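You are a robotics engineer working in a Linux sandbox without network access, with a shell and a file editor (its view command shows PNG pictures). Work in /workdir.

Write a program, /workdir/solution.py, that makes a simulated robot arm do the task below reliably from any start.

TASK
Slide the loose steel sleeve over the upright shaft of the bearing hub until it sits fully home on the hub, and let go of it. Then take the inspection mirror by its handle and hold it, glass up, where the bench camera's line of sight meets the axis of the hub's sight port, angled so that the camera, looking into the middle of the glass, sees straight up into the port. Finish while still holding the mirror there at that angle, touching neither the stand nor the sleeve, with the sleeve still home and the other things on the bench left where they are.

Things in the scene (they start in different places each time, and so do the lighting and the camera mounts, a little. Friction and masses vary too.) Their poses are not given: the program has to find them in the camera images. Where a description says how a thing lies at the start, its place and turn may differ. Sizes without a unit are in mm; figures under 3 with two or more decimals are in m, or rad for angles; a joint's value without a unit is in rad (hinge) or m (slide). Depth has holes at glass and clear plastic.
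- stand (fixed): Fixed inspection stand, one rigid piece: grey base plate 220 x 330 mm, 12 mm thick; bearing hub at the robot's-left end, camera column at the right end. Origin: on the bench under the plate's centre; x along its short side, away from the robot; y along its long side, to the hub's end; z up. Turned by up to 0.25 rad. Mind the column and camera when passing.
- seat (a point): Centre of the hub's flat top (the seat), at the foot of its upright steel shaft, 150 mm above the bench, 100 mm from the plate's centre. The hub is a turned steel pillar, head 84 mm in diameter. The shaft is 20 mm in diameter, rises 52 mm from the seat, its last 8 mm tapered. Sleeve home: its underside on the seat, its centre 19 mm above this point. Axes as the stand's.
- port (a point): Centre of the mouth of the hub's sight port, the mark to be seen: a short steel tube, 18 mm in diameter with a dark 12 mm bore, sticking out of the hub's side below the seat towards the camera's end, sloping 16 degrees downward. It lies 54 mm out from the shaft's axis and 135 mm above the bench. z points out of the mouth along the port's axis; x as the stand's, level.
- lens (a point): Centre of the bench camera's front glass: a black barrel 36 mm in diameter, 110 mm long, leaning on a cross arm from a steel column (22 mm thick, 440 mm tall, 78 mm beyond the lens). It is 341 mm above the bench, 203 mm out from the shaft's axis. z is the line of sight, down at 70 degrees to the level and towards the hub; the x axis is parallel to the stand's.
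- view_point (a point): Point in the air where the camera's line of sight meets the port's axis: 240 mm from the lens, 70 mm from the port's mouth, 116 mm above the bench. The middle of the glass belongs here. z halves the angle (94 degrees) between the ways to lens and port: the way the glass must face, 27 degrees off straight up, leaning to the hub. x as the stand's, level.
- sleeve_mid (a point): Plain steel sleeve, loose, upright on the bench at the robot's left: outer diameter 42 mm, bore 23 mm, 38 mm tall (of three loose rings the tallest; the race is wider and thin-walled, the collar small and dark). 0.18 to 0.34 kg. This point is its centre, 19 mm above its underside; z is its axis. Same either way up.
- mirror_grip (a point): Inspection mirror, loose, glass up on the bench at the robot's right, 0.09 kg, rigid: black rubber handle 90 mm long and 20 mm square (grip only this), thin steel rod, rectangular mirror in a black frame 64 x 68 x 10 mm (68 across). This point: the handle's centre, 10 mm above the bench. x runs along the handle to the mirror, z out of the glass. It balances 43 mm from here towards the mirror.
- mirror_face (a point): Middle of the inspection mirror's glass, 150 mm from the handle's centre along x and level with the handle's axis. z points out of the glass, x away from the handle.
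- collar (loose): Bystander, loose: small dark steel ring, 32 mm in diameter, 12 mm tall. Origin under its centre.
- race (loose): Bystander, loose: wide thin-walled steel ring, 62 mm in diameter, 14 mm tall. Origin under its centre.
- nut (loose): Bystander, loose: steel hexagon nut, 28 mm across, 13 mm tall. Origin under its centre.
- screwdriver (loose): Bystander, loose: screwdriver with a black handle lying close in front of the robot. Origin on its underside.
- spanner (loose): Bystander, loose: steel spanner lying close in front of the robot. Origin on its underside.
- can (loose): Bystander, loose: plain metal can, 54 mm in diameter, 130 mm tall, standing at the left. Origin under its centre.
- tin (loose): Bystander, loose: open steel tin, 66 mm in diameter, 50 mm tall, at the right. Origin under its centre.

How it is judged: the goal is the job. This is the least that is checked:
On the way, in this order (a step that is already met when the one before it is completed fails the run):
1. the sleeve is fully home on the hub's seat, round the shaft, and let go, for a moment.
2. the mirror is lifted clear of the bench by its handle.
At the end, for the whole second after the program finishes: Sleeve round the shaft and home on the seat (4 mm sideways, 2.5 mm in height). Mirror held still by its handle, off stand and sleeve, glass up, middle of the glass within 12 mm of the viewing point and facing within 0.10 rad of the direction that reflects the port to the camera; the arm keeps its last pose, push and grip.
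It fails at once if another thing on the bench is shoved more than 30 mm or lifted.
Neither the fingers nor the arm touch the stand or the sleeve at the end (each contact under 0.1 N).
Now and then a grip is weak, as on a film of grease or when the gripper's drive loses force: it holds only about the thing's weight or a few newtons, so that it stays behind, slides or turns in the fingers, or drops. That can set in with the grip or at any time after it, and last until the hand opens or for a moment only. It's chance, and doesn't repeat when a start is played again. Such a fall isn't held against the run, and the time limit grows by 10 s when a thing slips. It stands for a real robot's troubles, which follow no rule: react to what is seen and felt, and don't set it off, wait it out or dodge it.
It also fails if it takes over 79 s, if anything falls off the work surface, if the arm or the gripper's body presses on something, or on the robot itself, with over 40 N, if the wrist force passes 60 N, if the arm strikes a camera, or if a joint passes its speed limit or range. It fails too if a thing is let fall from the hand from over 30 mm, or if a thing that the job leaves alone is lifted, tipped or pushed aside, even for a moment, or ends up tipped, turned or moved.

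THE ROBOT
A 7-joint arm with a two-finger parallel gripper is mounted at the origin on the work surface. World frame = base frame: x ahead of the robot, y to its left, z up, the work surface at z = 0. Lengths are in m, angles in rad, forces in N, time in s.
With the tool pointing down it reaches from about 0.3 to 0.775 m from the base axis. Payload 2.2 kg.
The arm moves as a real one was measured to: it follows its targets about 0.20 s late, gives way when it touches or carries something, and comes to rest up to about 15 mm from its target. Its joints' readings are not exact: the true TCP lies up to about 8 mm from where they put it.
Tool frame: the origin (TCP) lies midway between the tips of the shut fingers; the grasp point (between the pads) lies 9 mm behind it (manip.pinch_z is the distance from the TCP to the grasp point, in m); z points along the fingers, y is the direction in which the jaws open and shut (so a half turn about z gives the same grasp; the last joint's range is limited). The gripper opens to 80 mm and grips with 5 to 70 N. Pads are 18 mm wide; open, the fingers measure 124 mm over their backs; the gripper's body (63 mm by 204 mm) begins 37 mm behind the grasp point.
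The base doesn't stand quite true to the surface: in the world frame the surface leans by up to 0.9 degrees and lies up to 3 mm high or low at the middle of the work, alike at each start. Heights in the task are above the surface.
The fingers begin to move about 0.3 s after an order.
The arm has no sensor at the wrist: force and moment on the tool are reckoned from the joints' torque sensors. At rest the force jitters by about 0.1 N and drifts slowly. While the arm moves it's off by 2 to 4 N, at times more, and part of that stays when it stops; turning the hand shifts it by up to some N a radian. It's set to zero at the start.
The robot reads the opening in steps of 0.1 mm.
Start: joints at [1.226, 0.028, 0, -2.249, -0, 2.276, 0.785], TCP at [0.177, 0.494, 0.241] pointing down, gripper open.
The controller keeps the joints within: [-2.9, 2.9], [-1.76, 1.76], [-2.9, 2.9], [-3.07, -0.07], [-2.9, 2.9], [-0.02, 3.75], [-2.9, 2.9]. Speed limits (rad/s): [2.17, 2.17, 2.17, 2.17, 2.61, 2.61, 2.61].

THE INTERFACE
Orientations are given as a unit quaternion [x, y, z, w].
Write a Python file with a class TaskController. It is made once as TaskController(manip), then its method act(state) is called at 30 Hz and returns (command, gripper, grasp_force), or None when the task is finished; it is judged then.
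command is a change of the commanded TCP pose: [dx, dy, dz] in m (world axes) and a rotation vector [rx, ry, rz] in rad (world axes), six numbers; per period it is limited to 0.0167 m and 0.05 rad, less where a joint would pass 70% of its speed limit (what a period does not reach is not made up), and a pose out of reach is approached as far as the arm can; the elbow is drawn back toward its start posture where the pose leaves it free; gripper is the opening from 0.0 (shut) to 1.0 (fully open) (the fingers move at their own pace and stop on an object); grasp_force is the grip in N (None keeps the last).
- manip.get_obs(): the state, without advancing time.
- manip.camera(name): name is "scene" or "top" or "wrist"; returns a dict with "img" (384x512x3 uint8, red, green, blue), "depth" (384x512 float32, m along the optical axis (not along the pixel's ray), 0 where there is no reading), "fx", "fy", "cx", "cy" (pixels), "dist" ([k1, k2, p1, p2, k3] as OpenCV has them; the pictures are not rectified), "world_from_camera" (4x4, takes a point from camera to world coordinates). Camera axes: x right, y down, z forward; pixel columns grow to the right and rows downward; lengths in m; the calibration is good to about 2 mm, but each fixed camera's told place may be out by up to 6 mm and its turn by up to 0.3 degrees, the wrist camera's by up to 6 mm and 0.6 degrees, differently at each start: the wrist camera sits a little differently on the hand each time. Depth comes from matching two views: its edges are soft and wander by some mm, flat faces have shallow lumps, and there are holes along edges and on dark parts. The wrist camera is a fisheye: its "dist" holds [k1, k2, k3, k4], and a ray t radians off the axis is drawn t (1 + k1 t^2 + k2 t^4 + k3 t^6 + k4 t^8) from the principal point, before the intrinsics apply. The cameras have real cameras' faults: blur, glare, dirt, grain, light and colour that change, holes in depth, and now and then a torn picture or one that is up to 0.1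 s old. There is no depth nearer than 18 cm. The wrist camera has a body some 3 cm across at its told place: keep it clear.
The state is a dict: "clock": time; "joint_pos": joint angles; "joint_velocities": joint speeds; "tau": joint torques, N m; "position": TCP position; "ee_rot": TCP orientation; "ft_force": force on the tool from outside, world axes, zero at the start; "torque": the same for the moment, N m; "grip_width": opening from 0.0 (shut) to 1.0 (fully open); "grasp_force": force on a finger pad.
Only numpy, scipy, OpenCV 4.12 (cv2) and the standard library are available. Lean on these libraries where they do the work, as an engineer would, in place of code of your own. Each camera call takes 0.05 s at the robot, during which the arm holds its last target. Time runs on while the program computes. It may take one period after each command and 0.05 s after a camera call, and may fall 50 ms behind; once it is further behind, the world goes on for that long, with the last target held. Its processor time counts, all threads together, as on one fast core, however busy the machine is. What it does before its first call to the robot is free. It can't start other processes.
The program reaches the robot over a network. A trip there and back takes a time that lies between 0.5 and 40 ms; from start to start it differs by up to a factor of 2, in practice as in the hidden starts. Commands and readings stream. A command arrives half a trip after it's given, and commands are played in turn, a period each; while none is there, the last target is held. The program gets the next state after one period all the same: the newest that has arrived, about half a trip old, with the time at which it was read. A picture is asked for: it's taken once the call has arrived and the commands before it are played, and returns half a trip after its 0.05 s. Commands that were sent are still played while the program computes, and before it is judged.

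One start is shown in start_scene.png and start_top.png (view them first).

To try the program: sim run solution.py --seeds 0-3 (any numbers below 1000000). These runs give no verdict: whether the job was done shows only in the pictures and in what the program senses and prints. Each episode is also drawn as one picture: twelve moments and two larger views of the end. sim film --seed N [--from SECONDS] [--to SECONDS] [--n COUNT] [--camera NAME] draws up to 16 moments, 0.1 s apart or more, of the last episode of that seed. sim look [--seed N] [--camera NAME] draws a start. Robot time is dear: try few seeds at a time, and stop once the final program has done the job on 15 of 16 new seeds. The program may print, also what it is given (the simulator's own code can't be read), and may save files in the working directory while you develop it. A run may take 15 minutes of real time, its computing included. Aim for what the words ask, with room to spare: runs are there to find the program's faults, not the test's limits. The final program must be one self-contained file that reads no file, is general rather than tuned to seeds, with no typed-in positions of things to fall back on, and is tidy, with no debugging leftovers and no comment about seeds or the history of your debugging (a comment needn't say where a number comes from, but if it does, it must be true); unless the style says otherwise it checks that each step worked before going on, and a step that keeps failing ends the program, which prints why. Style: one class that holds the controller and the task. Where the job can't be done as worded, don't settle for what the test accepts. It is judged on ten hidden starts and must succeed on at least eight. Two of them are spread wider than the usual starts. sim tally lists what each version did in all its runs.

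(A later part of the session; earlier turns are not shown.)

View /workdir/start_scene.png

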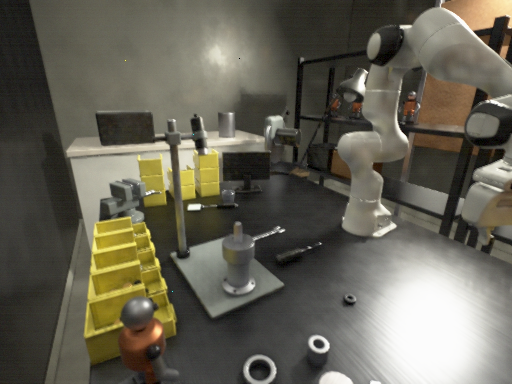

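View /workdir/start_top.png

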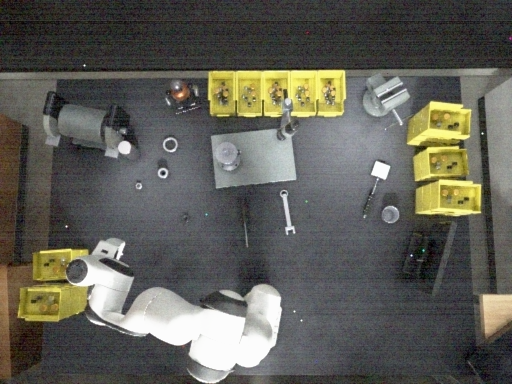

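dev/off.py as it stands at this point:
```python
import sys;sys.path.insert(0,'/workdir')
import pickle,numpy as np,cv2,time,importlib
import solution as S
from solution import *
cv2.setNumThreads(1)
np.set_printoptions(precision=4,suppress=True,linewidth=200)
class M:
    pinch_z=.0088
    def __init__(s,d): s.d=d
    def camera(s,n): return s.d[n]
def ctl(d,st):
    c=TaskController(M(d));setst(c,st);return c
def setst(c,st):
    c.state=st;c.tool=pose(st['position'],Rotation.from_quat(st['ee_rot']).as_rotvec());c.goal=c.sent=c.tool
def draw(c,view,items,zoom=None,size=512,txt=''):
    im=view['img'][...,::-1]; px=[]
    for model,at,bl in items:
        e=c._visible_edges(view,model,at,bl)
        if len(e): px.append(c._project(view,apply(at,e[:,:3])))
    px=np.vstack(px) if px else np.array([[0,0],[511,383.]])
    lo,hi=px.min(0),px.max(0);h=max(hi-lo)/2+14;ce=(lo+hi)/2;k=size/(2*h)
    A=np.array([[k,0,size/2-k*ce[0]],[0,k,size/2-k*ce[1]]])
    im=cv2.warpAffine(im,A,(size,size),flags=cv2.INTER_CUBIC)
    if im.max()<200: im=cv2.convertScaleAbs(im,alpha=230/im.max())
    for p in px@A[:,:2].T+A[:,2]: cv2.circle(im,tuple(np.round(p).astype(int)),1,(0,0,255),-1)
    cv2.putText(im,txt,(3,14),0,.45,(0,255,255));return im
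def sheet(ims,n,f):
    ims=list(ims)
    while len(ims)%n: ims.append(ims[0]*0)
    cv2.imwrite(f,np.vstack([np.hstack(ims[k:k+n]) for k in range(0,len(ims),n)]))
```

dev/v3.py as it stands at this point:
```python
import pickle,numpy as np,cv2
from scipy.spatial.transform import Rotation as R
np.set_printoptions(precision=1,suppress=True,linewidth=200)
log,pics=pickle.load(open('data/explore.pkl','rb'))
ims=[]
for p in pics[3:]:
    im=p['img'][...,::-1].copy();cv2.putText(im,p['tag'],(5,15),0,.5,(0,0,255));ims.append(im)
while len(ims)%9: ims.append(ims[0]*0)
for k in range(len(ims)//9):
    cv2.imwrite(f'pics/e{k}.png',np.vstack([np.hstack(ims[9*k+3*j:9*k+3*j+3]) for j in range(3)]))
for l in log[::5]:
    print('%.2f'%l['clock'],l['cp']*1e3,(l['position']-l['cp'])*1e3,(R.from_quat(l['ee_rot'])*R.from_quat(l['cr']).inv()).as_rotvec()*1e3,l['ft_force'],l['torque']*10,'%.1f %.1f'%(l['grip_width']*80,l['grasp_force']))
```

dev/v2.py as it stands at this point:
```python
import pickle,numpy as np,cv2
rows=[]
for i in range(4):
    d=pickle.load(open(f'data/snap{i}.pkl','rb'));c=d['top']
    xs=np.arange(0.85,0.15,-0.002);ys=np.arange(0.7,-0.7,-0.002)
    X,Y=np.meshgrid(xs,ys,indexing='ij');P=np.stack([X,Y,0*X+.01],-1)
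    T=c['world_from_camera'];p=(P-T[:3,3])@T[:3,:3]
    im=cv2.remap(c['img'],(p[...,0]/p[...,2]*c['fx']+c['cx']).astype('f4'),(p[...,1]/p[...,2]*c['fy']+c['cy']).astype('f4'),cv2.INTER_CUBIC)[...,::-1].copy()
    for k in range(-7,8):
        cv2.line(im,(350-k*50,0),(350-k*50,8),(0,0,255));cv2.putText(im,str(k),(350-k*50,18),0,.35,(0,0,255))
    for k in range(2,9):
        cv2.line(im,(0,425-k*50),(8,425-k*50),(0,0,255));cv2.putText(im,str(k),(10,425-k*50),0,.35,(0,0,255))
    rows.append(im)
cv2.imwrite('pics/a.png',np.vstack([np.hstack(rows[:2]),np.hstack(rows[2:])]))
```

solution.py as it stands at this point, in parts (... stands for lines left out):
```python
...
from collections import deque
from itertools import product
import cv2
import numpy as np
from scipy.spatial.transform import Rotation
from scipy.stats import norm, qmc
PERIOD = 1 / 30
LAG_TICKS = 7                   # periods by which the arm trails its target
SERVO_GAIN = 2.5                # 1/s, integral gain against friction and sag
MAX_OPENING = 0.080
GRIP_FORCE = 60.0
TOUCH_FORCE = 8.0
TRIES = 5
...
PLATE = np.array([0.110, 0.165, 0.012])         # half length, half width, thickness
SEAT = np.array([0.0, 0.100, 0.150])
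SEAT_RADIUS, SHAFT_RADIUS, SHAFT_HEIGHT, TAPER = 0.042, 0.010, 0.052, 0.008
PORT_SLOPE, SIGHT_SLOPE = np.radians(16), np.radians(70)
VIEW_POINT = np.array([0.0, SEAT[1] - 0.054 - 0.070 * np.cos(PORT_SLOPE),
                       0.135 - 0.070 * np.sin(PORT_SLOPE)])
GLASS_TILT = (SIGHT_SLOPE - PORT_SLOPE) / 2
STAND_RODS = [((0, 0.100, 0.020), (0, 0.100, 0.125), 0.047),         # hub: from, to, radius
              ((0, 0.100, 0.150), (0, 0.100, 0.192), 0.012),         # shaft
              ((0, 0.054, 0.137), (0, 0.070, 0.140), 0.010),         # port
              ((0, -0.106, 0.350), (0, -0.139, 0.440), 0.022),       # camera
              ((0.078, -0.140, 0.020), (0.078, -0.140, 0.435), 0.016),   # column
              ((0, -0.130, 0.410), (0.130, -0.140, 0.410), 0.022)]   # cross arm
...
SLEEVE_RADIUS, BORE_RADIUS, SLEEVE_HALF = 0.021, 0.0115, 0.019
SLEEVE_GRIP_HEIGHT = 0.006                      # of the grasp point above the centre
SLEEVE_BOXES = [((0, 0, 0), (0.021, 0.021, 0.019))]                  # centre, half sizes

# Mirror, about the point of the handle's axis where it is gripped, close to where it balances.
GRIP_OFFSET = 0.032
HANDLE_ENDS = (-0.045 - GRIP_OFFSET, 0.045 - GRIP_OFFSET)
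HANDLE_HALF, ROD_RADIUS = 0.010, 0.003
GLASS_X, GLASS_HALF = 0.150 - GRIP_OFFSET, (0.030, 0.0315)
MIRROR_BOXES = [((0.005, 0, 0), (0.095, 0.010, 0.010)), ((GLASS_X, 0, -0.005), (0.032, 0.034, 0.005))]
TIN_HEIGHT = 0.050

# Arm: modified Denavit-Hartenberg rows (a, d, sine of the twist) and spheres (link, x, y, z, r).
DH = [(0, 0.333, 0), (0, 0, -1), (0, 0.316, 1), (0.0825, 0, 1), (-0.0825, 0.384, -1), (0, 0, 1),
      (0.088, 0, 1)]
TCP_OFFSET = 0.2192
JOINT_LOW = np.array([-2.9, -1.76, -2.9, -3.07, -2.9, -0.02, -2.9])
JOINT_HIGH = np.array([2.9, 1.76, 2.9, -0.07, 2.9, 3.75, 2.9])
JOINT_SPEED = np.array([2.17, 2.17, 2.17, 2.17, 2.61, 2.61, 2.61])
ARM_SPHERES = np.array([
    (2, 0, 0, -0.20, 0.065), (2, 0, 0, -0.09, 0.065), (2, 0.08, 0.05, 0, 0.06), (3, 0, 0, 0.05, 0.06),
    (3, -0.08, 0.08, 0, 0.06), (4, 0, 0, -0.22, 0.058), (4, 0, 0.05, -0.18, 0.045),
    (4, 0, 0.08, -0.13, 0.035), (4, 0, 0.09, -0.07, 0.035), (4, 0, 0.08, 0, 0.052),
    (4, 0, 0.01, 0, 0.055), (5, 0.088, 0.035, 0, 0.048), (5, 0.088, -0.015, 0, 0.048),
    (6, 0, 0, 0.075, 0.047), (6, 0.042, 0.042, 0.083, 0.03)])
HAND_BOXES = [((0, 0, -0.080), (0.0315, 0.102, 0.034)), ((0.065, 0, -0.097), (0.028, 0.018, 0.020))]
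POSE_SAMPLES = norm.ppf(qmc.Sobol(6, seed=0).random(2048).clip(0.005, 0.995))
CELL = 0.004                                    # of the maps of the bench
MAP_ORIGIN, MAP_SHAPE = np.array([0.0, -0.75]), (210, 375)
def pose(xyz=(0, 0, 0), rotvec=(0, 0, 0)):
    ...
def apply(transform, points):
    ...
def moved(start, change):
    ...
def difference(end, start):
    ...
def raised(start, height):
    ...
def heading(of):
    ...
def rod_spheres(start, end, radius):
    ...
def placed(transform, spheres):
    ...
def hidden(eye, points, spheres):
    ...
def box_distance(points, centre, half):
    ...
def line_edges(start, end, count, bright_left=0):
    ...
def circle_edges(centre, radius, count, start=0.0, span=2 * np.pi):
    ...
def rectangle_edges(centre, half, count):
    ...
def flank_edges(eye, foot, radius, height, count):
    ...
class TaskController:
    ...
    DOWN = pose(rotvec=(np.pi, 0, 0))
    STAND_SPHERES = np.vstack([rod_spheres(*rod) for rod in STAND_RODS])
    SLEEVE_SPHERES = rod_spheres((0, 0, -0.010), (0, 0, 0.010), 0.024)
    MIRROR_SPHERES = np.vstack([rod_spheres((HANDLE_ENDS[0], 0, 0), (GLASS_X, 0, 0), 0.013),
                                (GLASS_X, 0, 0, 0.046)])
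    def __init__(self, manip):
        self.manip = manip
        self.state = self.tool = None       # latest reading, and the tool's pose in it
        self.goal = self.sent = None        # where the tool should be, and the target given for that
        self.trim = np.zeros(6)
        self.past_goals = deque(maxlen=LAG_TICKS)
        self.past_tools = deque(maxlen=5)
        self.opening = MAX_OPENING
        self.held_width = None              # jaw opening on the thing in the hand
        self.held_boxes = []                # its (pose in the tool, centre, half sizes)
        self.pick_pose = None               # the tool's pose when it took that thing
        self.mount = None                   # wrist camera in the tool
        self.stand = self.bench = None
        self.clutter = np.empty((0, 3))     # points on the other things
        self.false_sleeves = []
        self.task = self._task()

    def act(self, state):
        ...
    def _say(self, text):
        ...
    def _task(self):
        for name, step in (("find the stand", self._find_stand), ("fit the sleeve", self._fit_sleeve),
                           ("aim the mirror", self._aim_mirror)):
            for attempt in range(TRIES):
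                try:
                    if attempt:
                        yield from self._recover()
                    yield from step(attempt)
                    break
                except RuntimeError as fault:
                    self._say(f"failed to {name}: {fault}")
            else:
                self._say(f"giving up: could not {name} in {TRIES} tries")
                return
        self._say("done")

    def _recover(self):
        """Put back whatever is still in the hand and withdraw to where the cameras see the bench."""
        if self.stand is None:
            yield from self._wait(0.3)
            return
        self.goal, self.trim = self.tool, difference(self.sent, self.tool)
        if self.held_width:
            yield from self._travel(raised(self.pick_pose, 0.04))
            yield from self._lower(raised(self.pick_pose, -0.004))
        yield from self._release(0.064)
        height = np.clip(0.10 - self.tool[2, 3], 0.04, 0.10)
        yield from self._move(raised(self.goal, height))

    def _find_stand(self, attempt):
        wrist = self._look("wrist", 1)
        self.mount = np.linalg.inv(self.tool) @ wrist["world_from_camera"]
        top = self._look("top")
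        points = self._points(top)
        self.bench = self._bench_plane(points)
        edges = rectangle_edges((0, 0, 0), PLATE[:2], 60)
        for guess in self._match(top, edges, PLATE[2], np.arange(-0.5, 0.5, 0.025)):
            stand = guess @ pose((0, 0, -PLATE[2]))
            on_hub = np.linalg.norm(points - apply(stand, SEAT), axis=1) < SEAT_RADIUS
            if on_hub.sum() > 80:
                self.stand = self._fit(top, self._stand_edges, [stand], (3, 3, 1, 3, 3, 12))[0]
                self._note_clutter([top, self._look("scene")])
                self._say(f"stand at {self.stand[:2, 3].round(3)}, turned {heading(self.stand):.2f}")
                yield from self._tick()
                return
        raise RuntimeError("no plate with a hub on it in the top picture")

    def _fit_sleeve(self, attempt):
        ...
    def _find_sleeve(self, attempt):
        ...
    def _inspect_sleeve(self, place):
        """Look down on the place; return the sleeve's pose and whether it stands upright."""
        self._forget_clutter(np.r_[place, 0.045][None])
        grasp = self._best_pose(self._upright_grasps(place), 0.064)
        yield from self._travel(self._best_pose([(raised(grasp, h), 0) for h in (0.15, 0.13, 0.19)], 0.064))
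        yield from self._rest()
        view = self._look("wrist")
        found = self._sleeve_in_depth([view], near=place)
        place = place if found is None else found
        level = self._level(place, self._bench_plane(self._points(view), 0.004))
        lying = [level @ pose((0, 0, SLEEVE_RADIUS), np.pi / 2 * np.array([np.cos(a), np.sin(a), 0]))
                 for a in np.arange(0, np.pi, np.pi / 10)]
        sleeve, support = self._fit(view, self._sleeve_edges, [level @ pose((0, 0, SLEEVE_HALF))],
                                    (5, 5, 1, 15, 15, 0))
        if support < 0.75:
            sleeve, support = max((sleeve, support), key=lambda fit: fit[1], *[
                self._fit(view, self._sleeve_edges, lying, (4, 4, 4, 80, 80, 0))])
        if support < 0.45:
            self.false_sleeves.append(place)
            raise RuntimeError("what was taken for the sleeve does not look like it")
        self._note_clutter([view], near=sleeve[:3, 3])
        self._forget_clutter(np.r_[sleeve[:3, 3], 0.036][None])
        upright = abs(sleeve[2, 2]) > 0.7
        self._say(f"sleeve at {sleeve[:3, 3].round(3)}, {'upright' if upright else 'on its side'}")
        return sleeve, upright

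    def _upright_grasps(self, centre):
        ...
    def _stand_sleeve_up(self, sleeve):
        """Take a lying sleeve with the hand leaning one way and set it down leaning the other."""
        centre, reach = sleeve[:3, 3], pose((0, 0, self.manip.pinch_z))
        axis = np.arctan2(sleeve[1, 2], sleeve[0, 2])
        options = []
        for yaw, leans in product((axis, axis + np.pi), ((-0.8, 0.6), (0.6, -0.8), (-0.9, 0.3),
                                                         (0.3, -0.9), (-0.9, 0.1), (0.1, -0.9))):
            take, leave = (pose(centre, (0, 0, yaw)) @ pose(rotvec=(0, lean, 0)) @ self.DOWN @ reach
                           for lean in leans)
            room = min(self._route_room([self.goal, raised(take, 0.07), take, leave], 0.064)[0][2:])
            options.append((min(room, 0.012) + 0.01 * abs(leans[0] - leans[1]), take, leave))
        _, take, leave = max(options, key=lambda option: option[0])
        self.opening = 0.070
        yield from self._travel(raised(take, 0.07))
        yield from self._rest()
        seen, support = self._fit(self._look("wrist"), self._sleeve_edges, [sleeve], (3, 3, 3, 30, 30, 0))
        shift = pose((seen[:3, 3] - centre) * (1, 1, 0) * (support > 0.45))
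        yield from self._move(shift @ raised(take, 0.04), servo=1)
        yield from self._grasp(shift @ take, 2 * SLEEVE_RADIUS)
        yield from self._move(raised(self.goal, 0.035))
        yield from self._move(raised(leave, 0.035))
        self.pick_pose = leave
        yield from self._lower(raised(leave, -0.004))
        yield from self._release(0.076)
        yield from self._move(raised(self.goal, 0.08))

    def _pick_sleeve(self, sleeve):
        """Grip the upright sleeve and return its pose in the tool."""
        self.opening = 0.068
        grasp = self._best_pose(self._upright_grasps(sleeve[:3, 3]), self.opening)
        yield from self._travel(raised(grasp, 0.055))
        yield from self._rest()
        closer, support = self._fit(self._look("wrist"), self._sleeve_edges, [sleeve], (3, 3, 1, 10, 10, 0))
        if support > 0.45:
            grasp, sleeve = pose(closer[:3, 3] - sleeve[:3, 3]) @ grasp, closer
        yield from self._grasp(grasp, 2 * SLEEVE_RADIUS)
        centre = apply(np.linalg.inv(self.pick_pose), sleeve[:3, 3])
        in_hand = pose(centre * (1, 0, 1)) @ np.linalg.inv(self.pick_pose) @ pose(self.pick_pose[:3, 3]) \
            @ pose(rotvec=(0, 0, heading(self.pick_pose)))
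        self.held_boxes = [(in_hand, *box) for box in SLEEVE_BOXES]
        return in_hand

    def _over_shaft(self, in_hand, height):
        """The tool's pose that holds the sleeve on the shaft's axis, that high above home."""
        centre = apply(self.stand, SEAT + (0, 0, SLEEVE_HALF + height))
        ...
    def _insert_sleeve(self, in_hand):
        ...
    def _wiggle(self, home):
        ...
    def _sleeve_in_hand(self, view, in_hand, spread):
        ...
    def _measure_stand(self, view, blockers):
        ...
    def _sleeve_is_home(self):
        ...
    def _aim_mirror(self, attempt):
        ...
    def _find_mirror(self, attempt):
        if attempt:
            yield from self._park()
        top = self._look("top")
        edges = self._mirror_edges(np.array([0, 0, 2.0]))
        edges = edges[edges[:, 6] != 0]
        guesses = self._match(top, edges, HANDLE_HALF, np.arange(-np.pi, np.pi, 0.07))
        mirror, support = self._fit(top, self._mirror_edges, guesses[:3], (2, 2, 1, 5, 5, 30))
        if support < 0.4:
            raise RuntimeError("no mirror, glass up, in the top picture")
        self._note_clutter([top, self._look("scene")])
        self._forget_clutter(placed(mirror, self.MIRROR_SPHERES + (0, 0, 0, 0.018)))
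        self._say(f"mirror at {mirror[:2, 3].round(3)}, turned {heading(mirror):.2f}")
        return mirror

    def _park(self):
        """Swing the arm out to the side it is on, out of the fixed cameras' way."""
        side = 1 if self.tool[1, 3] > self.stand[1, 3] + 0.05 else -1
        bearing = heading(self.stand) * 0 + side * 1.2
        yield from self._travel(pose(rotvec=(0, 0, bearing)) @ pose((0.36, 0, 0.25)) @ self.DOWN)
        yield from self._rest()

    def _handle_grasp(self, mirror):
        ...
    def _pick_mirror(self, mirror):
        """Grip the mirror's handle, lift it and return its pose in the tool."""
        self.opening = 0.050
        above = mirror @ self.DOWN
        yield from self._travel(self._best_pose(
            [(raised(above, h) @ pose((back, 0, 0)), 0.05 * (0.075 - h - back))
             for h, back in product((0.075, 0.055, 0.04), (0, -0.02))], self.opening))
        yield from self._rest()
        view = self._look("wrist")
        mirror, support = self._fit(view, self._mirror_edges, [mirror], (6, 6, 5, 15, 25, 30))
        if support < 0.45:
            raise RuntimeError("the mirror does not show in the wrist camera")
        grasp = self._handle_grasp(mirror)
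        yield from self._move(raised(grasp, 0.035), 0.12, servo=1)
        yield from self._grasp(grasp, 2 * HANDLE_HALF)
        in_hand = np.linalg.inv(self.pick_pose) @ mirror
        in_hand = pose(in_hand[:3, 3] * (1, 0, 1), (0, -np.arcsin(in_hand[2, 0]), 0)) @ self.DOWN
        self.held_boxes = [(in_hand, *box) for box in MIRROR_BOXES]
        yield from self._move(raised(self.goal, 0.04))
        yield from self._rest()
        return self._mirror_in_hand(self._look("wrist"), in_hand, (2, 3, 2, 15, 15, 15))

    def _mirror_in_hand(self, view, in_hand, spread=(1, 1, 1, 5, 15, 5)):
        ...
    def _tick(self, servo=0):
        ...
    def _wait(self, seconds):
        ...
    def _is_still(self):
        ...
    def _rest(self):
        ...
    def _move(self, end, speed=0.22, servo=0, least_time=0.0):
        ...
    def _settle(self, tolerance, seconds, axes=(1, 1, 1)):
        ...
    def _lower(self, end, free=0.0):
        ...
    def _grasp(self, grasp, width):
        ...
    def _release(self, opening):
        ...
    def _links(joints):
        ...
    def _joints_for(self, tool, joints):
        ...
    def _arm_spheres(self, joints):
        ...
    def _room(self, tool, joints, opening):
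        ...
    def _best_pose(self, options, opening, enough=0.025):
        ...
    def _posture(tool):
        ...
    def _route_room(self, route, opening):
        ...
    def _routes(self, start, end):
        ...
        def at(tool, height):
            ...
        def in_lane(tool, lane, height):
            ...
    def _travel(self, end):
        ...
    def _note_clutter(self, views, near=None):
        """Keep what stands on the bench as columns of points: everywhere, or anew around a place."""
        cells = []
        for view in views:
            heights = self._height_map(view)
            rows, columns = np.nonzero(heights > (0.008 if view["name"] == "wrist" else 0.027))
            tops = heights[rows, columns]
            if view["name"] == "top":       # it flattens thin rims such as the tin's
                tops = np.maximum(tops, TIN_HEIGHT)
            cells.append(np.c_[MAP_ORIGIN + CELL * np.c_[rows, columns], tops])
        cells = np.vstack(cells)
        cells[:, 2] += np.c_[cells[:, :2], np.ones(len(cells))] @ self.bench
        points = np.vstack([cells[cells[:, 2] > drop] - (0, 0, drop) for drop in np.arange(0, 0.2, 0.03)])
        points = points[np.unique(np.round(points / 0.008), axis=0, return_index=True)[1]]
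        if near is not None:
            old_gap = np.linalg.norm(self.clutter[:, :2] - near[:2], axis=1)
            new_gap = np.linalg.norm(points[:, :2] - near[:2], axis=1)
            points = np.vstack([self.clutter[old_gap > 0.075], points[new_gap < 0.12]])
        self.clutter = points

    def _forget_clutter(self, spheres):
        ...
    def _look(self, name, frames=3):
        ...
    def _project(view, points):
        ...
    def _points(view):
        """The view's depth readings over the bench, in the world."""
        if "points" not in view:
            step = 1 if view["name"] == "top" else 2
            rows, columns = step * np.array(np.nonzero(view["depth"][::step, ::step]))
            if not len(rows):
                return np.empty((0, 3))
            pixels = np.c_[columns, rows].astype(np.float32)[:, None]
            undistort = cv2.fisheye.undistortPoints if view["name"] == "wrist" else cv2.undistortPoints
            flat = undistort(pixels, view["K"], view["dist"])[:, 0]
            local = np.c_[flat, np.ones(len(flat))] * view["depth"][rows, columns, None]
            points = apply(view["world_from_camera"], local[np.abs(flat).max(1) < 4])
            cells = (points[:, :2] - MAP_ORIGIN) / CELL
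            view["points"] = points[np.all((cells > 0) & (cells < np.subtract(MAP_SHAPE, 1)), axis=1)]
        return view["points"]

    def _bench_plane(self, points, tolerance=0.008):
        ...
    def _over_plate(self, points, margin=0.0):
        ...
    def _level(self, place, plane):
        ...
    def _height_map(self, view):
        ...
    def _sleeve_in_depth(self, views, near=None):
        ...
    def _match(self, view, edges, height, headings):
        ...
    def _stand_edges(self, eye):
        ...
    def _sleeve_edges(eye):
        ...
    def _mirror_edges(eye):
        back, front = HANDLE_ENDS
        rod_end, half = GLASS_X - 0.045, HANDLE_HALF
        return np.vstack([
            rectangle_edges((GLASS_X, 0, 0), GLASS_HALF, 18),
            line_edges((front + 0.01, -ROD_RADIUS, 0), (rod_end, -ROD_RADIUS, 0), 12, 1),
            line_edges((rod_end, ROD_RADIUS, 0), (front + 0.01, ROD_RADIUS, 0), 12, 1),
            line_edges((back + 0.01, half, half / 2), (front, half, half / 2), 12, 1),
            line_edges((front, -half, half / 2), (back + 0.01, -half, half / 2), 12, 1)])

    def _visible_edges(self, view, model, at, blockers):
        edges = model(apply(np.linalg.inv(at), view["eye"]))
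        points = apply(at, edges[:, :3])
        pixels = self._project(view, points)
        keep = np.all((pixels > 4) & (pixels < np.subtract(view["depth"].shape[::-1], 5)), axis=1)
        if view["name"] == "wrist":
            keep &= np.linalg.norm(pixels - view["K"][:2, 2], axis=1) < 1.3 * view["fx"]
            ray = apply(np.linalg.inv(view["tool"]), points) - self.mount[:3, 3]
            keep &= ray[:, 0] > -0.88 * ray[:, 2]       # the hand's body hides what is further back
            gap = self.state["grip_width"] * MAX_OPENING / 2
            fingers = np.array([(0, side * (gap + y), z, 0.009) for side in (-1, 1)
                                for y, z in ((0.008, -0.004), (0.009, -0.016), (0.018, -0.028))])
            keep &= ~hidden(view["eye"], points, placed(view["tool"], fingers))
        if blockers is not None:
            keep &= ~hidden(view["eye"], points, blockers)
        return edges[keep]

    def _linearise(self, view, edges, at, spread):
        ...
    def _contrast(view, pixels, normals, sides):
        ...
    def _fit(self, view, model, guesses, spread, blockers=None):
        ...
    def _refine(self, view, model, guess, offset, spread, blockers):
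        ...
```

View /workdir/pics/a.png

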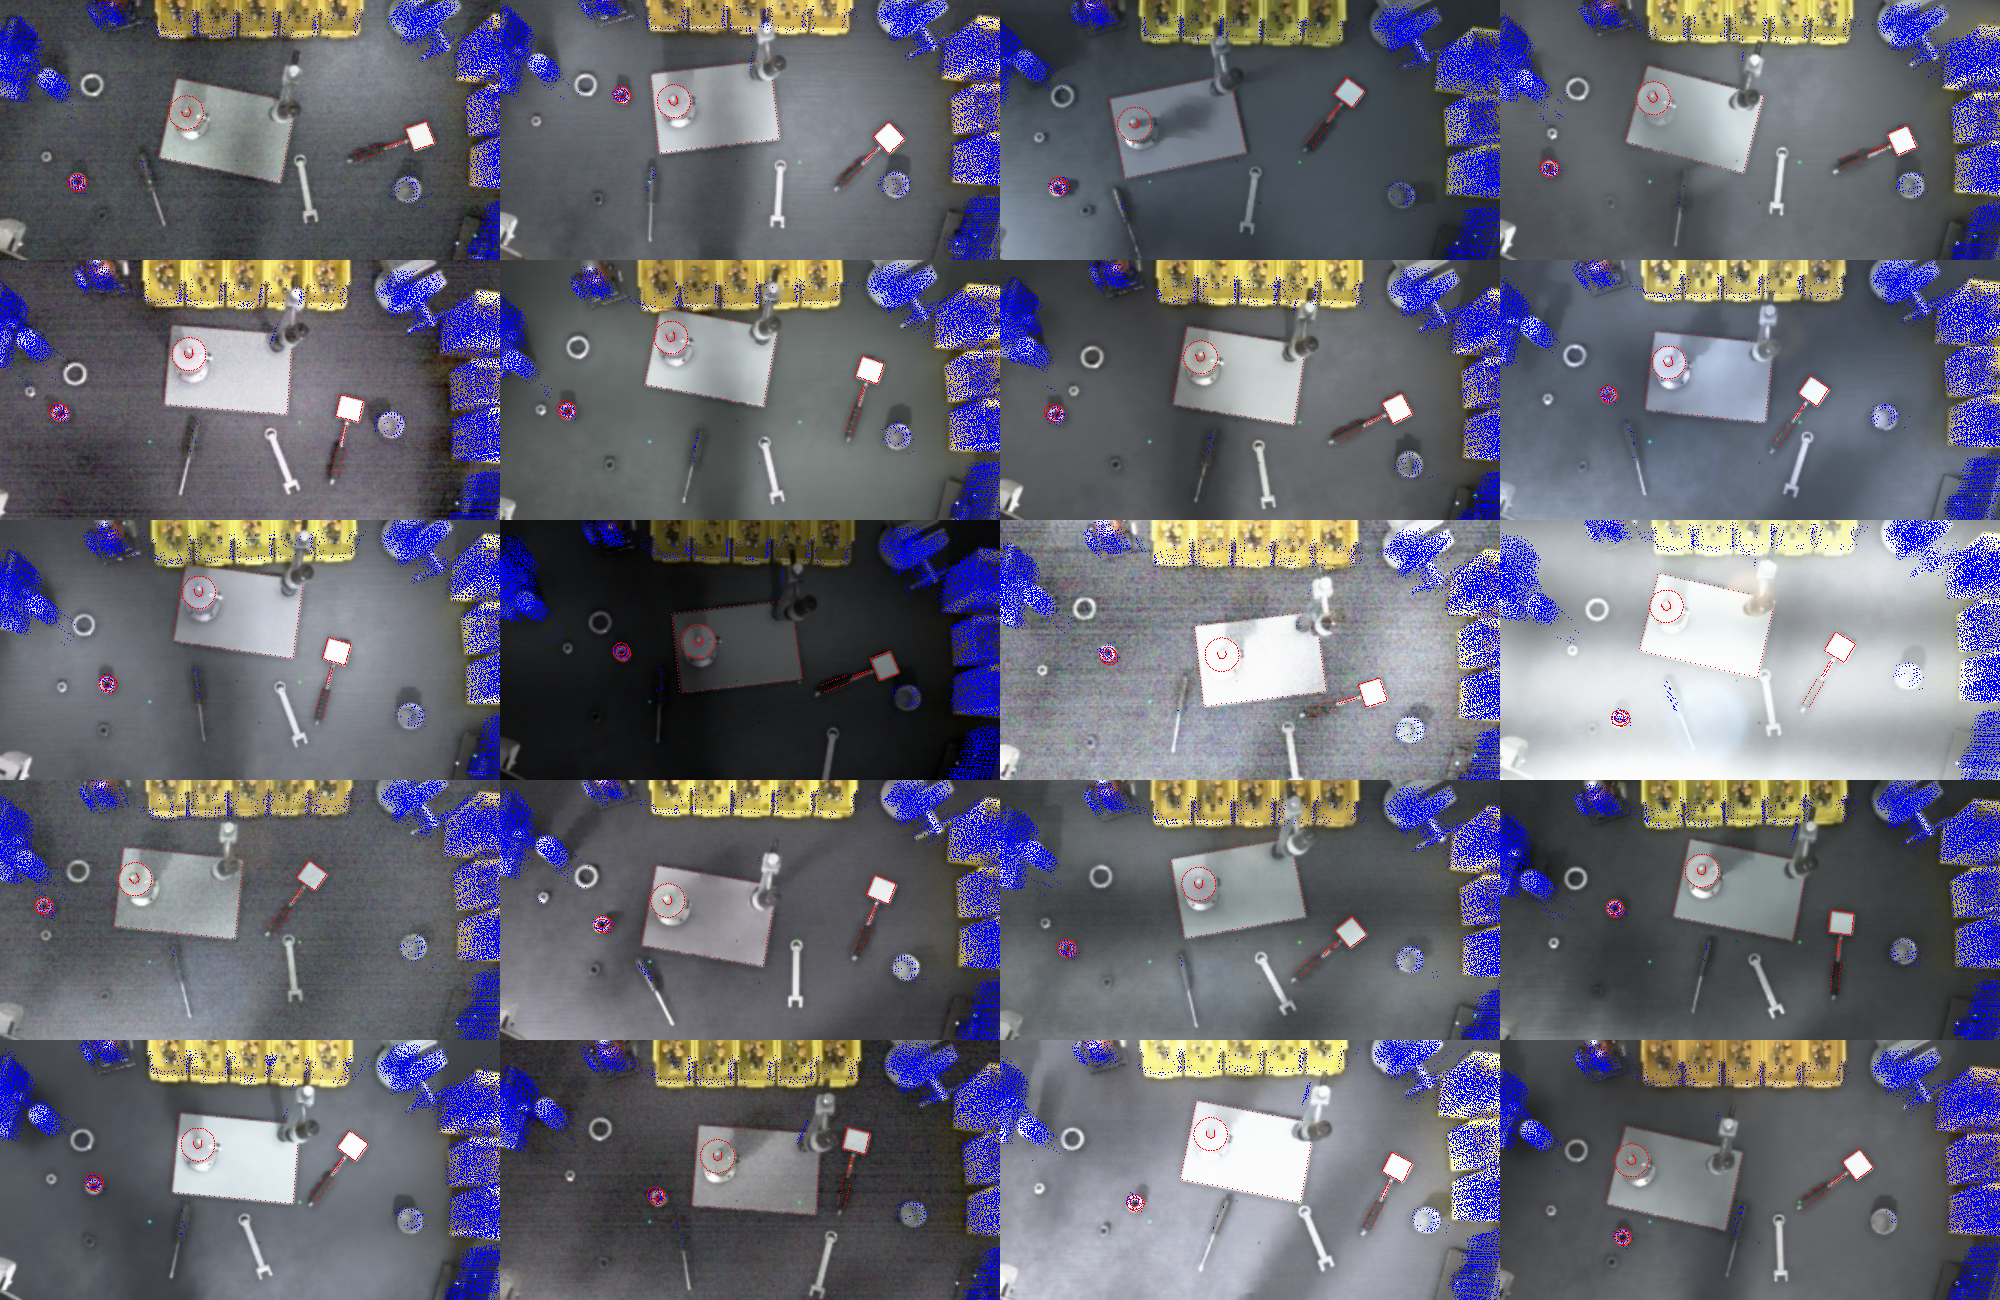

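```bash
cd /workdir; python3 - <<'E'
s=open('solution.py').read()
s=s.replace('''        self.bench = self._bench_plane(points)
''','''        self.bench = self._bench_plane(points)
        self.bench[2] = -self.bench[:2] @ points[:, :2].mean(0)     # far depth has the slope, not the height
''')
s=s.replace('''            rows, columns = step * np.array(np.nonzero(view["depth"][::step, ::step]))
''','''            depth, square = view["depth"], np.ones((3, 3))
            jump = cv2.dilate(depth, square) - cv2.erode(np.where(depth > 0, depth, 9), square)
            rows, columns = step * np.array(np.nonzero(((depth > 0) & (jump < 0.04))[::step, ::step]))
''')
s=s.replace('''        cells[:, 2] += np.c_''','''        cells = cells[~self._over_plate(cells, 0.015)]
        cells[:, 2] += np.c_''')
s=s.replace('''points = points[np.unique(np.round(points / 0.008), axis=0, return_index=True)[1]]''','''voxels = np.round(points / (0.008, 0.008, 0.02)) @ (1e6, 1e3, 1)
        points = points[np.unique(voxels, return_index=True)[1]]''')
s=s.replace("np.arange(-np.pi, np.pi, 0.07)","np.arange(-np.pi, np.pi, 0.09)")
open('solution.py','w').write(s)
E
cat > dev/t2.py <<'E'
from off import *
log,pics=pickle.load(open('data/explore.pkl','rb'))
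P={(p['tag'],p['cam']):p for p in pics}
c=ctl({n:P['start',n] for n in('top','scene','wrist')},P['start','top']['st']);list(c._find_stand(0));print(len(c.clutter))
try: next(c._find_mirror(0))
except StopIteration as e: m=e.value
def V(t):
    c.manip.d['wrist']=P[t,'wrist'];setst(c,P[t,'wrist']['st']);return c._look('wrist',1)
ims=[]
def F(t,model,g,sp,bl=None):
    v=V(t);t0=time.time();p,s=c._fit(v,model,g,sp,bl);dt=time.time()-t0
    h=np.linalg.inv(v['tool'])@p
    print(t,'sup %.2f t %.2f noise %.2f'%(s,dt,v['noise']),p[:3,3]*1e3,p[:3,2],'%.3f'%heading(p),'tool',h[:3,3]*1e3,h[:3,2]);ims.append(draw(c,v,[(model,p,bl)],size=384,txt=t));return p,h
v=V('survey');pl=c._sleeve_in_depth([v]);lev=c._level(pl,c._bench_plane(c._points(v),.004));print(lev[:3,3])
s,_=F('survey',c._sleeve_edges,[lev@pose((0,0,.019))],(5,5,1,15,15,0))
F('survey',c._sleeve_edges,[lev @ pose((0, 0, SLEEVE_RADIUS), np.pi / 2 * np.array([np.cos(a), np.sin(a), 0])) for a in np.arange(0, np.pi, np.pi / 10)],(4,4,4,80,80,0))
s,_=F('above',c._sleeve_edges,[s],(3,3,1,10,10,0))
F('at',c._sleeve_edges,[s],(3,3,1,10,10,0))
h0=np.linalg.inv(V('gripped')['tool'])@s;h0[1,3]=0;print(h0)
for t in('gripped','lifted','hubhigh','hub'): p,h=F(t,c._sleeve_edges,[V(t)['tool']@h0],(2,3,2,10,25,0))
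for t in('lifted','hubhigh','hub','stand','final'): F(t,c._stand_edges,[c.stand],(5,5,5,12,12,12),placed(V(t)['tool']@h,c.SLEEVE_SPHERES) if t[0] in'lh' else None)
for t in('mirror','mirrorat','mirrorlow'): mm,_=F(t,c._mirror_edges,[m],(6,6,5,15,25,30))
h=np.linalg.inv(V('mgripped')['tool'])@mm
for t in('mgripped','mlift','final'): F(t,c._mirror_edges,[V(t)['tool']@h],(2,3,2,15,15,15))
sheet(ims,5,'pics/a.png')
E
OMP_NUM_THREADS=1 python3 dev/t2.py
```

View /workdir/pics/a.png

```text
  0.0 s  stand at [0.543 0.096], turned 0.23
12356
  0.0 s  mirror at [ 0.548 -0.295], turned -0.65
[0.3719 0.3978 0.0032]
survey sup 0.84 t 0.02 noise 0.55 [376.032  400.4843  21.5276] [-0.0266 -0.0168  0.9995] -0.000 tool [  0.0389 -35.1586 197.0511] [-0.0388  0.0081 -0.9992]
survey sup 0.52 t 0.02 noise 0.55 [370.8124 397.3495  23.3752] [ 0.6093 -0.7916 -0.0455] 0.687 tool [ -6.0453 -35.6085 195.2441] [0.0386 0.9977 0.0549]
above sup 0.88 t 0.02 noise 0.59 [374.8013 402.3789  20.2956] [-0.0304 -0.0176  0.9994] -0.000 tool [ 5.7918  3.4633 75.387 ] [-0.0398  0.0263 -0.9989]
at sup 0.74 t 0.01 noise 0.52 [373.0583 401.4574  20.1391] [-0.0287 -0.0184  0.9994] -0.000 tool [4.4221 4.8099 6.6315] [-0.0374  0.0235 -0.999 ]
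[[ 0.9777  0.2057 -0.0426  0.0061]
 [ 0.2066 -0.9783  0.0173  0.    ]
 [-0.0381 -0.0258 -0.9989  0.0064]
 [ 0.      0.      0.      1.    ]]
gripped sup 0.71 t 0.01 noise 0.52 [371.9588 409.1222  20.7549] [-0.0305 -0.0219  0.9993] -0.000 tool [ 4.6799 -3.1229  5.8601] [-0.0436  0.0215 -0.9988]
lifted sup 0.85 t 0.01 noise 0.62 [370.9759 413.6929 265.3598] [-0.0007 -0.0321  0.9995] 0.002 tool [ 3.3973 -2.7016  6.531 ] [-0.0152  0.0185 -0.9997]
hubhigh sup 0.73 t 0.01 noise 0.80 [517.759  197.974  265.9235] [-0.0021 -0.0257  0.9997] -0.020 tool [ 3.7254 -2.896   5.8851] [-0.0075  0.0246 -0.9997]
hub sup 0.69 t 0.01 noise 0.70 [519.8867 197.9722 226.3658] [ 0.0087 -0.0128  0.9999] -0.020 tool [ 3.561  -2.7821  5.7113] [-0.016   0.0222 -0.9996]
lifted sup 0.91 t 0.03 noise 0.62 [559.5249 102.5101   3.9489] [-0.018  -0.0156  0.9997] 0.245 tool [125.031  344.2166 262.6055] [-0.0286 -0.0012 -0.9996]
hubhigh sup 0.92 t 0.02 noise 0.80 [556.6081  91.8389   2.1283] [-0.0248 -0.0054  0.9997] 0.246 tool [ 22.2772 108.7061 269.6323] [-0.0261  0.0004 -0.9997]
hub sup 0.94 t 0.02 noise 0.70 [555.9821  92.06     2.2393] [-0.0245 -0.0069  0.9997] 0.247 tool [ 24.2754 106.1924 230.3186] [-0.0475  0.0103 -0.9988]
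stand sup 0.97 t 0.02 noise 0.52 [554.2721  94.5431   3.8525] [-0.02   -0.0005  0.9998] 0.244 tool [201.252   -1.1668 251.2053] [-0.0392  0.0111 -0.9992]
final sup 0.67 t 0.01 noise 0.50 [549.5274  97.7532   0.0304] [-0.0029 -0.0128  0.9999] 0.244 tool [142.146  -64.563   91.0114] [-0.015   0.4465 -0.8947]
mirror sup 0.91 t 0.02 noise 0.52 [ 561.7753 -306.5102    7.4136] [-0.0091 -0.0084  0.9999] -0.632 tool [ 35.6825  -1.4886 129.6045] [-0.0042  0.0114 -0.9999]
mirrorat sup 0.83 t 0.02 noise 0.53 [ 560.9442 -304.7092   10.4244] [-0.0139 -0.0013  0.9999] -0.631 tool [35.0827 -2.5003 -3.2277] [-0.0213  0.0062 -0.9998]
mirrorlow sup 0.89 t 0.02 noise 0.55 [ 561.2331 -305.3229    9.2273] [-0.014  -0.0042  0.9999] -0.632 tool [35.1925 -1.6627 47.3777] [-0.0193  0.007  -0.9998]
mgripped sup 0.78 t 0.02 noise 0.48 [ 560.9343 -304.5247    9.8218] [-0.0218  0.0038  0.9998] -0.625 tool [35.0531 -2.5855 -2.8711] [-0.0314  0.0067 -0.9995]
mlift sup 0.75 t 0.02 noise 0.42 [ 568.782  -308.3427  148.1729] [-0.0206 -0.0061  0.9998] -0.623 tool [36.3602 -2.402  -2.502 ] [-0.0138  0.0072 -0.9999]
final sup 0.76 t 0.02 noise 0.50 [450.1904  60.9059 111.6988] [-0.101   0.4146  0.9044] 0.206 tool [36.2718 -2.4069 -1.8468] [-0.0215  0.0102 -0.9997]
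```

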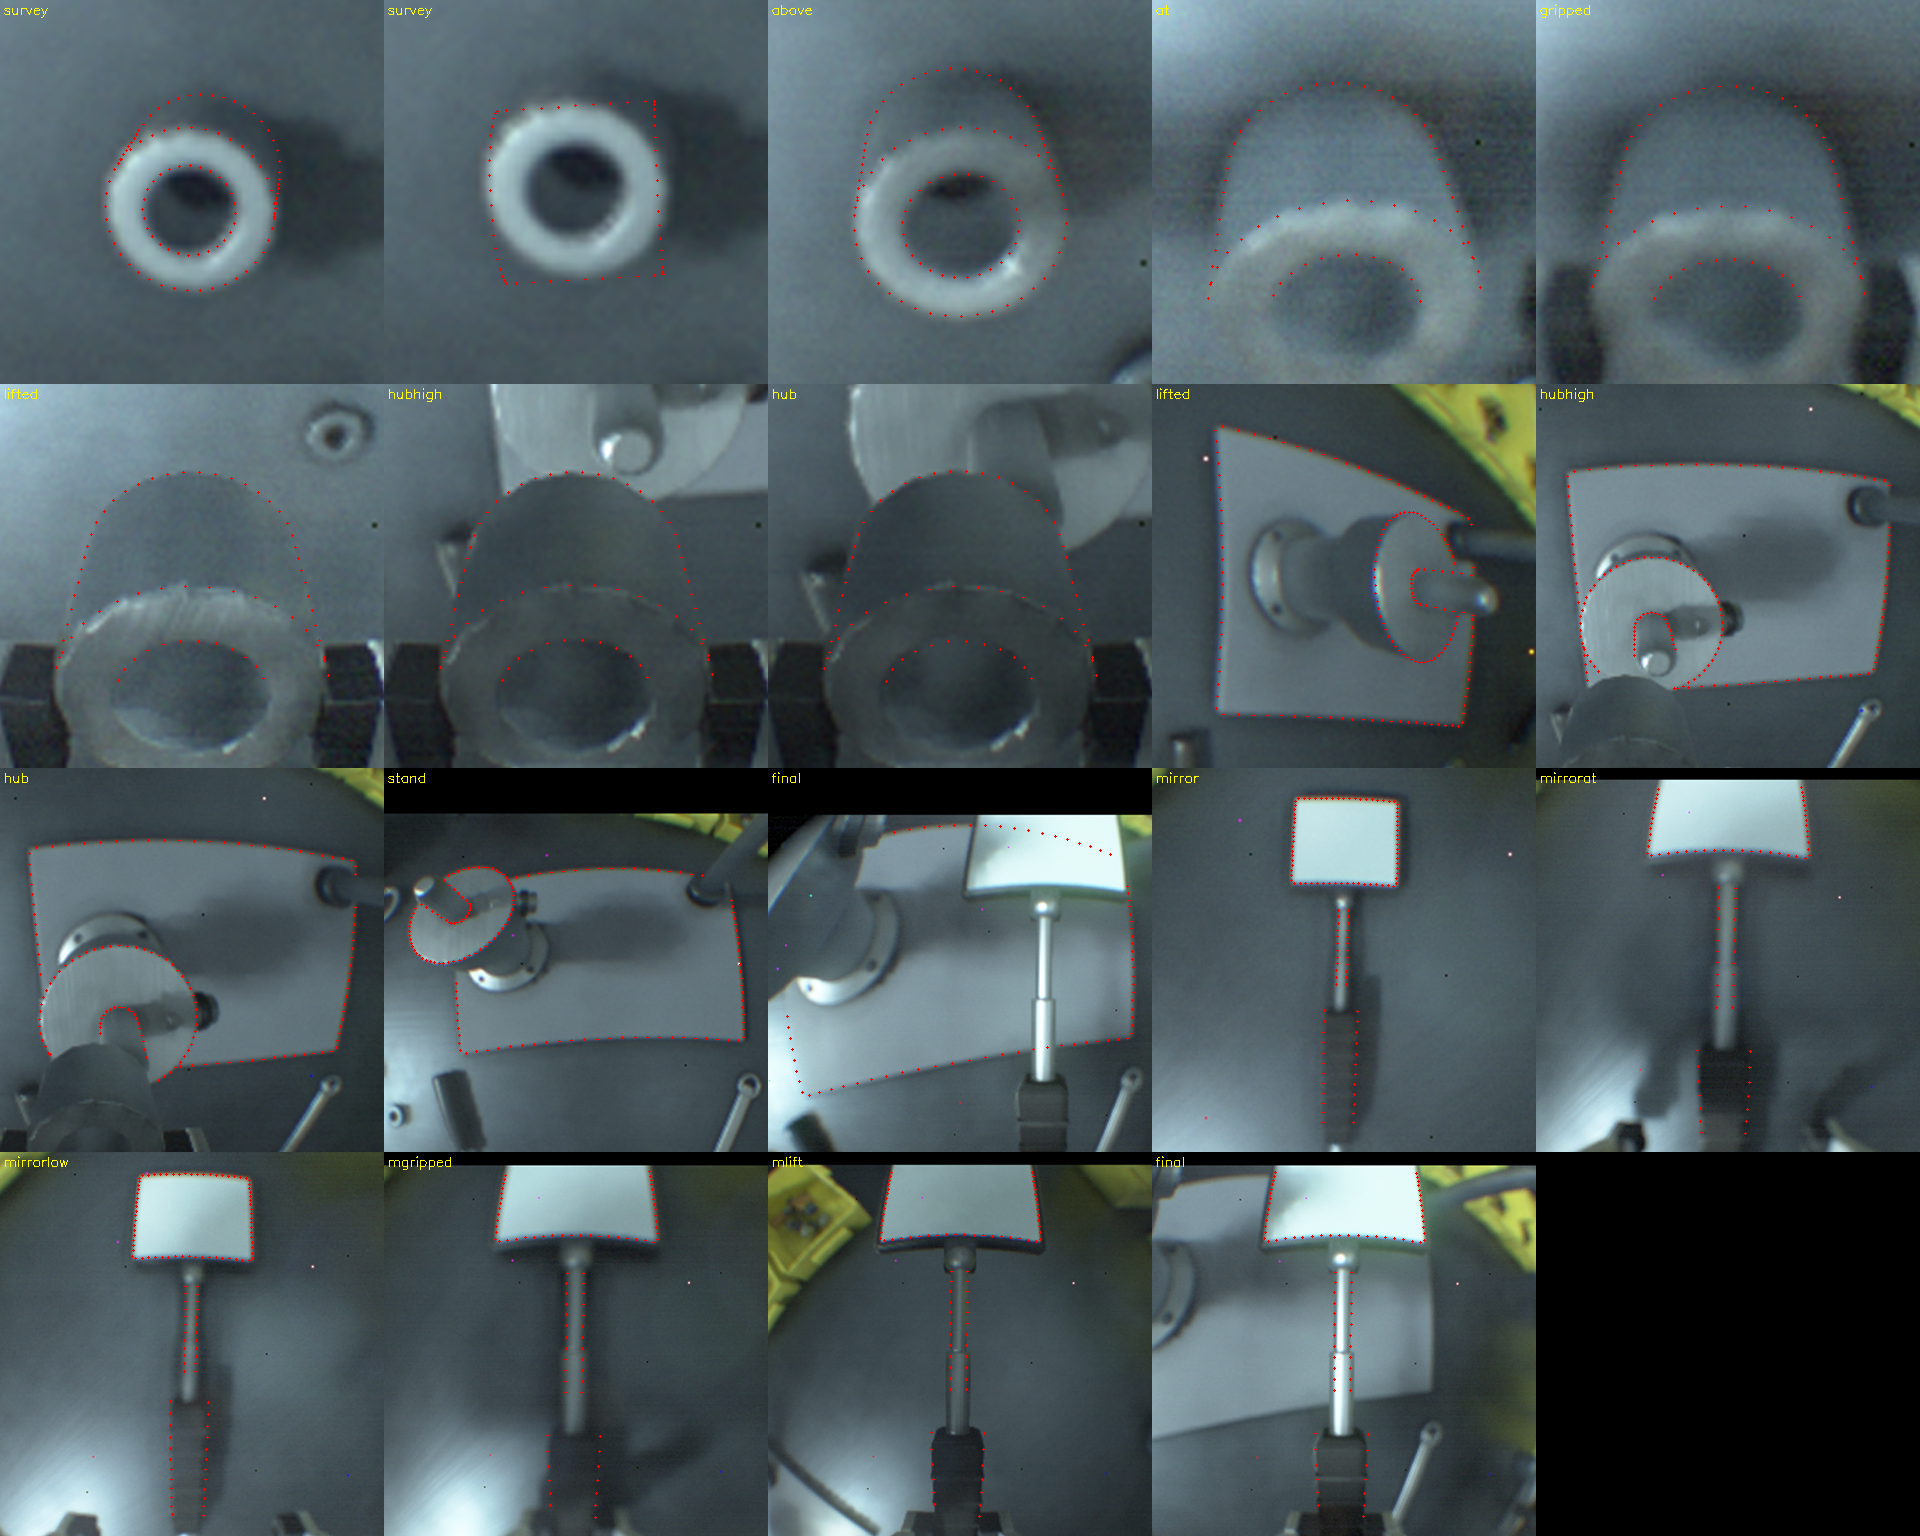

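```bash
cd /workdir; python3 - <<'E'
s=open('solution.py').read()
def rep(a,b):
    global s
    assert s.count(a)==1,(s.count(a),a)
    s=s.replace(a,b)
rep("ray[:, 0] > -0.88 * ray[:, 2] ","ray[:, 0] > -1.25 * ray[:, 2] ")
rep("(0.030, 0.0315)","(0.029, 0.031)")
rep("HANDLE_HALF, ROD_RADIUS = 0.010, 0.003","HANDLE_HALF = 0.010")
a=s.index("        back, front = HANDLE_ENDS\n");b=s.index("    def _visible_edges")
s=s[:a]+'''        edges = [rectangle_edges((GLASS_X, 0, 0), GLASS_HALF, 18)]
        for start, end, half, count in ROD_STEPS:
            edges += [line_edges((start, -half, 0), (end, -half, 0), count, 1),
                      line_edges((end, half, 0), (start, half, 0), count, 1)]
        (back, front), half = HANDLE_ENDS, HANDLE_HALF - 0.001
        return np.vstack(edges + [line_edges((back + 0.01, half, half), (front, half, half), 12, 1),
                                  line_edges((front, -half, half), (back + 0.01, -half, half), 12, 1)])

'''+s[b:]
rep("MIRROR_BOXES = [","ROD_STEPS = [(0.018, 0.042, 0.0037, 6), (0.050, 0.074, 0.0027, 6)]   # from, to, radius, samples\nMIRROR_BOXES = [")
rep('''        self.goal, self.trim = self.tool, difference(self.sent, self.tool)
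''','')
rep('''        yield from self._grasp(grasp, 2 * SLEEVE_RADIUS)
        centre = apply(np.linalg.inv(self.pick_pose), sleeve[:3, 3])
        in_hand = pose(centre * (1, 0, 1)) @ np.linalg.inv(self.pick_pose) @ pose(self.pick_pose[:3, 3]) \\
            @ pose(rotvec=(0, 0, heading(self.pick_pose)))
        self.held_boxes = [(in_hand, *box) for box in SLEEVE_BOXES]
        return in_hand
''','''        yield from self._grasp(grasp, 2 * SLEEVE_RADIUS)
        return self._take_on(sleeve, SLEEVE_BOXES)

    def _take_on(self, thing, boxes):
        """Count the gripped thing as part of the hand; return its pose there, centred by the jaws."""
        local = np.linalg.inv(self.pick_pose) @ thing
        in_hand = pose(local[:3, 3] * (1, 0, 1), (0, np.arctan(local[0, 2] / local[2, 2]), 0)) @ self.DOWN
        self.held_boxes = [(in_hand, *box) for box in boxes]
        return in_hand
''')
rep('''        in_hand = np.linalg.inv(self.pick_pose) @ mirror
        in_hand = pose(in_hand[:3, 3] * (1, 0, 1), (0, -np.arcsin(in_hand[2, 0]), 0)) @ self.DOWN
        self.held_boxes = [(in_hand, *box) for box in MIRROR_BOXES]
''','''        in_hand = self._take_on(mirror, MIRROR_BOXES)
''')
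rep('''        bearing = heading(self.stand) * 0 + side * 1.2
        yield from self._travel(pose(rotvec=(0, 0, bearing))''','''        yield from self._travel(pose(rotvec=(0, 0, 1.1 * side))''')
rep('''        if attempt:
            yield from self._park()
        top = self._look("top")
        edges = self._mirror_edges(np.array([0, 0, 2.0]))
        edges = edges[edges[:, 6] != 0]
        guesses = self._match(top, edges, HANDLE_HALF,''','''        if self.mirror is not None and np.linalg.norm(difference(self.tool, self.mirror)[:2]) < 0.06:
            yield from self._rest()
            mirror, support = self._fit(self._look("wrist"), self._mirror_edges, [self.mirror],
                                        (10, 8, 2, 10, 10, 60))
            if support > 0.7:
                return mirror
        if attempt:
            yield from self._park()
        top = self._look("top")
        guesses = self._match(top, self._mirror_edges(None), HANDLE_HALF,''')
rep('''        grasp = self._handle_grasp(mirror)
''','''        self.mirror = mirror
        grasp = self._handle_grasp(mirror)
''')
rep('''        self.stand = self.bench = None
''','''        self.stand = self.bench = None
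        self.mirror = None                  # where it last lay
''')
rep('''            sleeve, support = max((sleeve, support), key=lambda fit: fit[1], *[
                self._fit(view, self._sleeve_edges, lying, (4, 4, 4, 80, 80, 0))])''','''            other, other_support = self._fit(view, self._sleeve_edges, lying, (4, 4, 4, 80, 80, 0))
            if other_support > support:
                sleeve, support = other, other_support''')
rep('''            room = min(self._route_room([self.goal, raised(take, 0.07), take, leave], 0.064)[0][2:])''','''            room = min(self._route_room([self.goal, raised(take, 0.07), take, leave], 0.070)[0])''')
open('solution.py','w').write(s)
E
cat > dev/wrap.py <<'E'

import pickle, os, time, traceback
_Base = TaskController
class TaskController(_Base):
    def __init__(s, m):
        super().__init__(m); s.L=[]; s.F=[]; s.msgs=[]
    def act(s, st):
        t=time.process_time()
        try: r=super().act(st)
        except Exception:
            traceback.print_exc(file=__import__('sys').stdout); r=None
        s.L.append(dict(st,goal=s.goal,trim=s.trim.copy(),op=s.opening,cpu=time.process_time()-t))
        if r is None:
            end={n:s.manip.camera(n) for n in('top','scene','wrist')}
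            name='/workdir/data/run_%d_%d.pkl'%(time.time()%1e6,os.getpid()%100); print(name)
            pickle.dump(dict(L=s.L,F=s.F,end=end,stand=s.stand,mount=s.mount,msgs=s.msgs,clutter=s.clutter),open(name,'wb'))
        return r
    def _say(s,t): s.msgs.append((s.state['clock'],t)); super()._say(t)
    def _fit(s,view,model,guesses,spread,blockers=None):
        r=super()._fit(view,model,guesses,spread,blockers)
        s.F.append(dict(view={k:v for k,v in view.items() if k not in('points','heights')},model=model.__name__,guesses=guesses,spread=spread,bl=blockers,r=r,st=s.state))
        return r
E
cat > dev/go.sh <<'E'
cd /workdir; cat solution.py dev/wrap.py $2 > dev/dbg.py; sim run dev/dbg.py --seeds $1
E
cat > dev/show.py <<'E'
from off import *
d=pickle.load(open(sys.argv[1],'rb'));c=ctl({},d['L'][0]);c.mount=d['mount'];ims=[]
for f in d['F']:
    setst(c,f['st']);p,s=f['r'];g=np.linalg.inv(f['guesses'][0])@p
    print('%.1f'%f['st']['clock'],f['model'],'sup %.2f noise %.2f'%(s,f['view']['noise']),(p[:3,3]*1e3).round(1),'d',(difference(g,np.eye(4))*1e3).round(1))
    ims.append(draw(c,f['view'],[(getattr(c,f['model']),p,f['bl'])],size=320,txt='%.1f %.2f'%(f['st']['clock'],s)))
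sheet(ims,6,'pics/a.png')
if len(sys.argv)>2:
    np.set_printoptions(precision=1)
    for l in d['L'][::int(sys.argv[4]) if len(sys.argv)>4 else 4]:
        if float(sys.argv[2])<l['clock']<float(sys.argv[3]):
            setst(c,l);print('%.2f'%l['clock'],l['position']*1e3,difference(c.tool,l['goal'])*1e3,l['trim'][:3]*1e3,l['ft_force'],'%.1f %.1f'%(l['grip_width']*80,l['grasp_force']))
print('cpu',[(round(l['clock'],1),round(l['cpu'],2)) for l in d['L'] if l['cpu']>.15])
E
bash dev/go.sh 0-1
```

```text
seed 0: ran (36.78 s, 1.26 s of it while the program computed)
  peaks (forces smoothed over 0.04 s; joint_speed as a share of its limit): {'wrist_N': 4.63, 'joint_speed': 0.46}
  printed:
      0.0 s  stand at [0.561 0.062], turned -0.25
      3.0 s  sleeve at [0.421 0.443 0.025], upright
     14.4 s  sleeve lowered to [-3.3 -1.7 -2.1] mm from home
     16.3 s  sleeve seen [-1.  -1.3 -2.2] mm from home, edge support 0.73
     16.3 s  mirror at [ 0.459 -0.39 ], turned -1.15
     31.2 s  glass 36.9 mm and 0.020 rad from the viewing pose
     34.2 s  glass 2.9 mm and 0.014 rad from the viewing pose
     35.1 s  glass 3.0 mm and 0.016 rad from the viewing pose
     35.1 s  done
    /workdir/data/run_225119_49.pkl
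seed 1: ran (36.48 s, 1.24 s of it while the program computed)
  peaks (forces smoothed over 0.04 s; joint_speed as a share of its limit): {'wrist_N': 6.1, 'joint_speed': 0.5}
  printed:
      0.0 s  stand at [0.543 0.096], turned 0.23
      2.9 s  sleeve at [0.376 0.401 0.021], upright
     14.2 s  sleeve lowered to [-3.6 -0.7  0.7] mm from home
     16.1 s  sleeve seen [-1.1 -1.1 -2.7] mm from home, edge support 0.72
     16.1 s  mirror at [ 0.548 -0.294], turned -0.65
     30.8 s  glass 35.5 mm and 0.029 rad from the viewing pose
     33.9 s  glass 1.0 mm and 0.011 rad from the viewing pose
     34.8 s  glass 1.2 mm and 0.013 rad from the viewing pose
     34.8 s  done
    /workdir/data/run_225117_50.pkl
seed 0 drawn, picture: /workdir/pics/film_23_0.png
seed 1 drawn, picture: /workdir/pics/film_23_1.png
2 run
```

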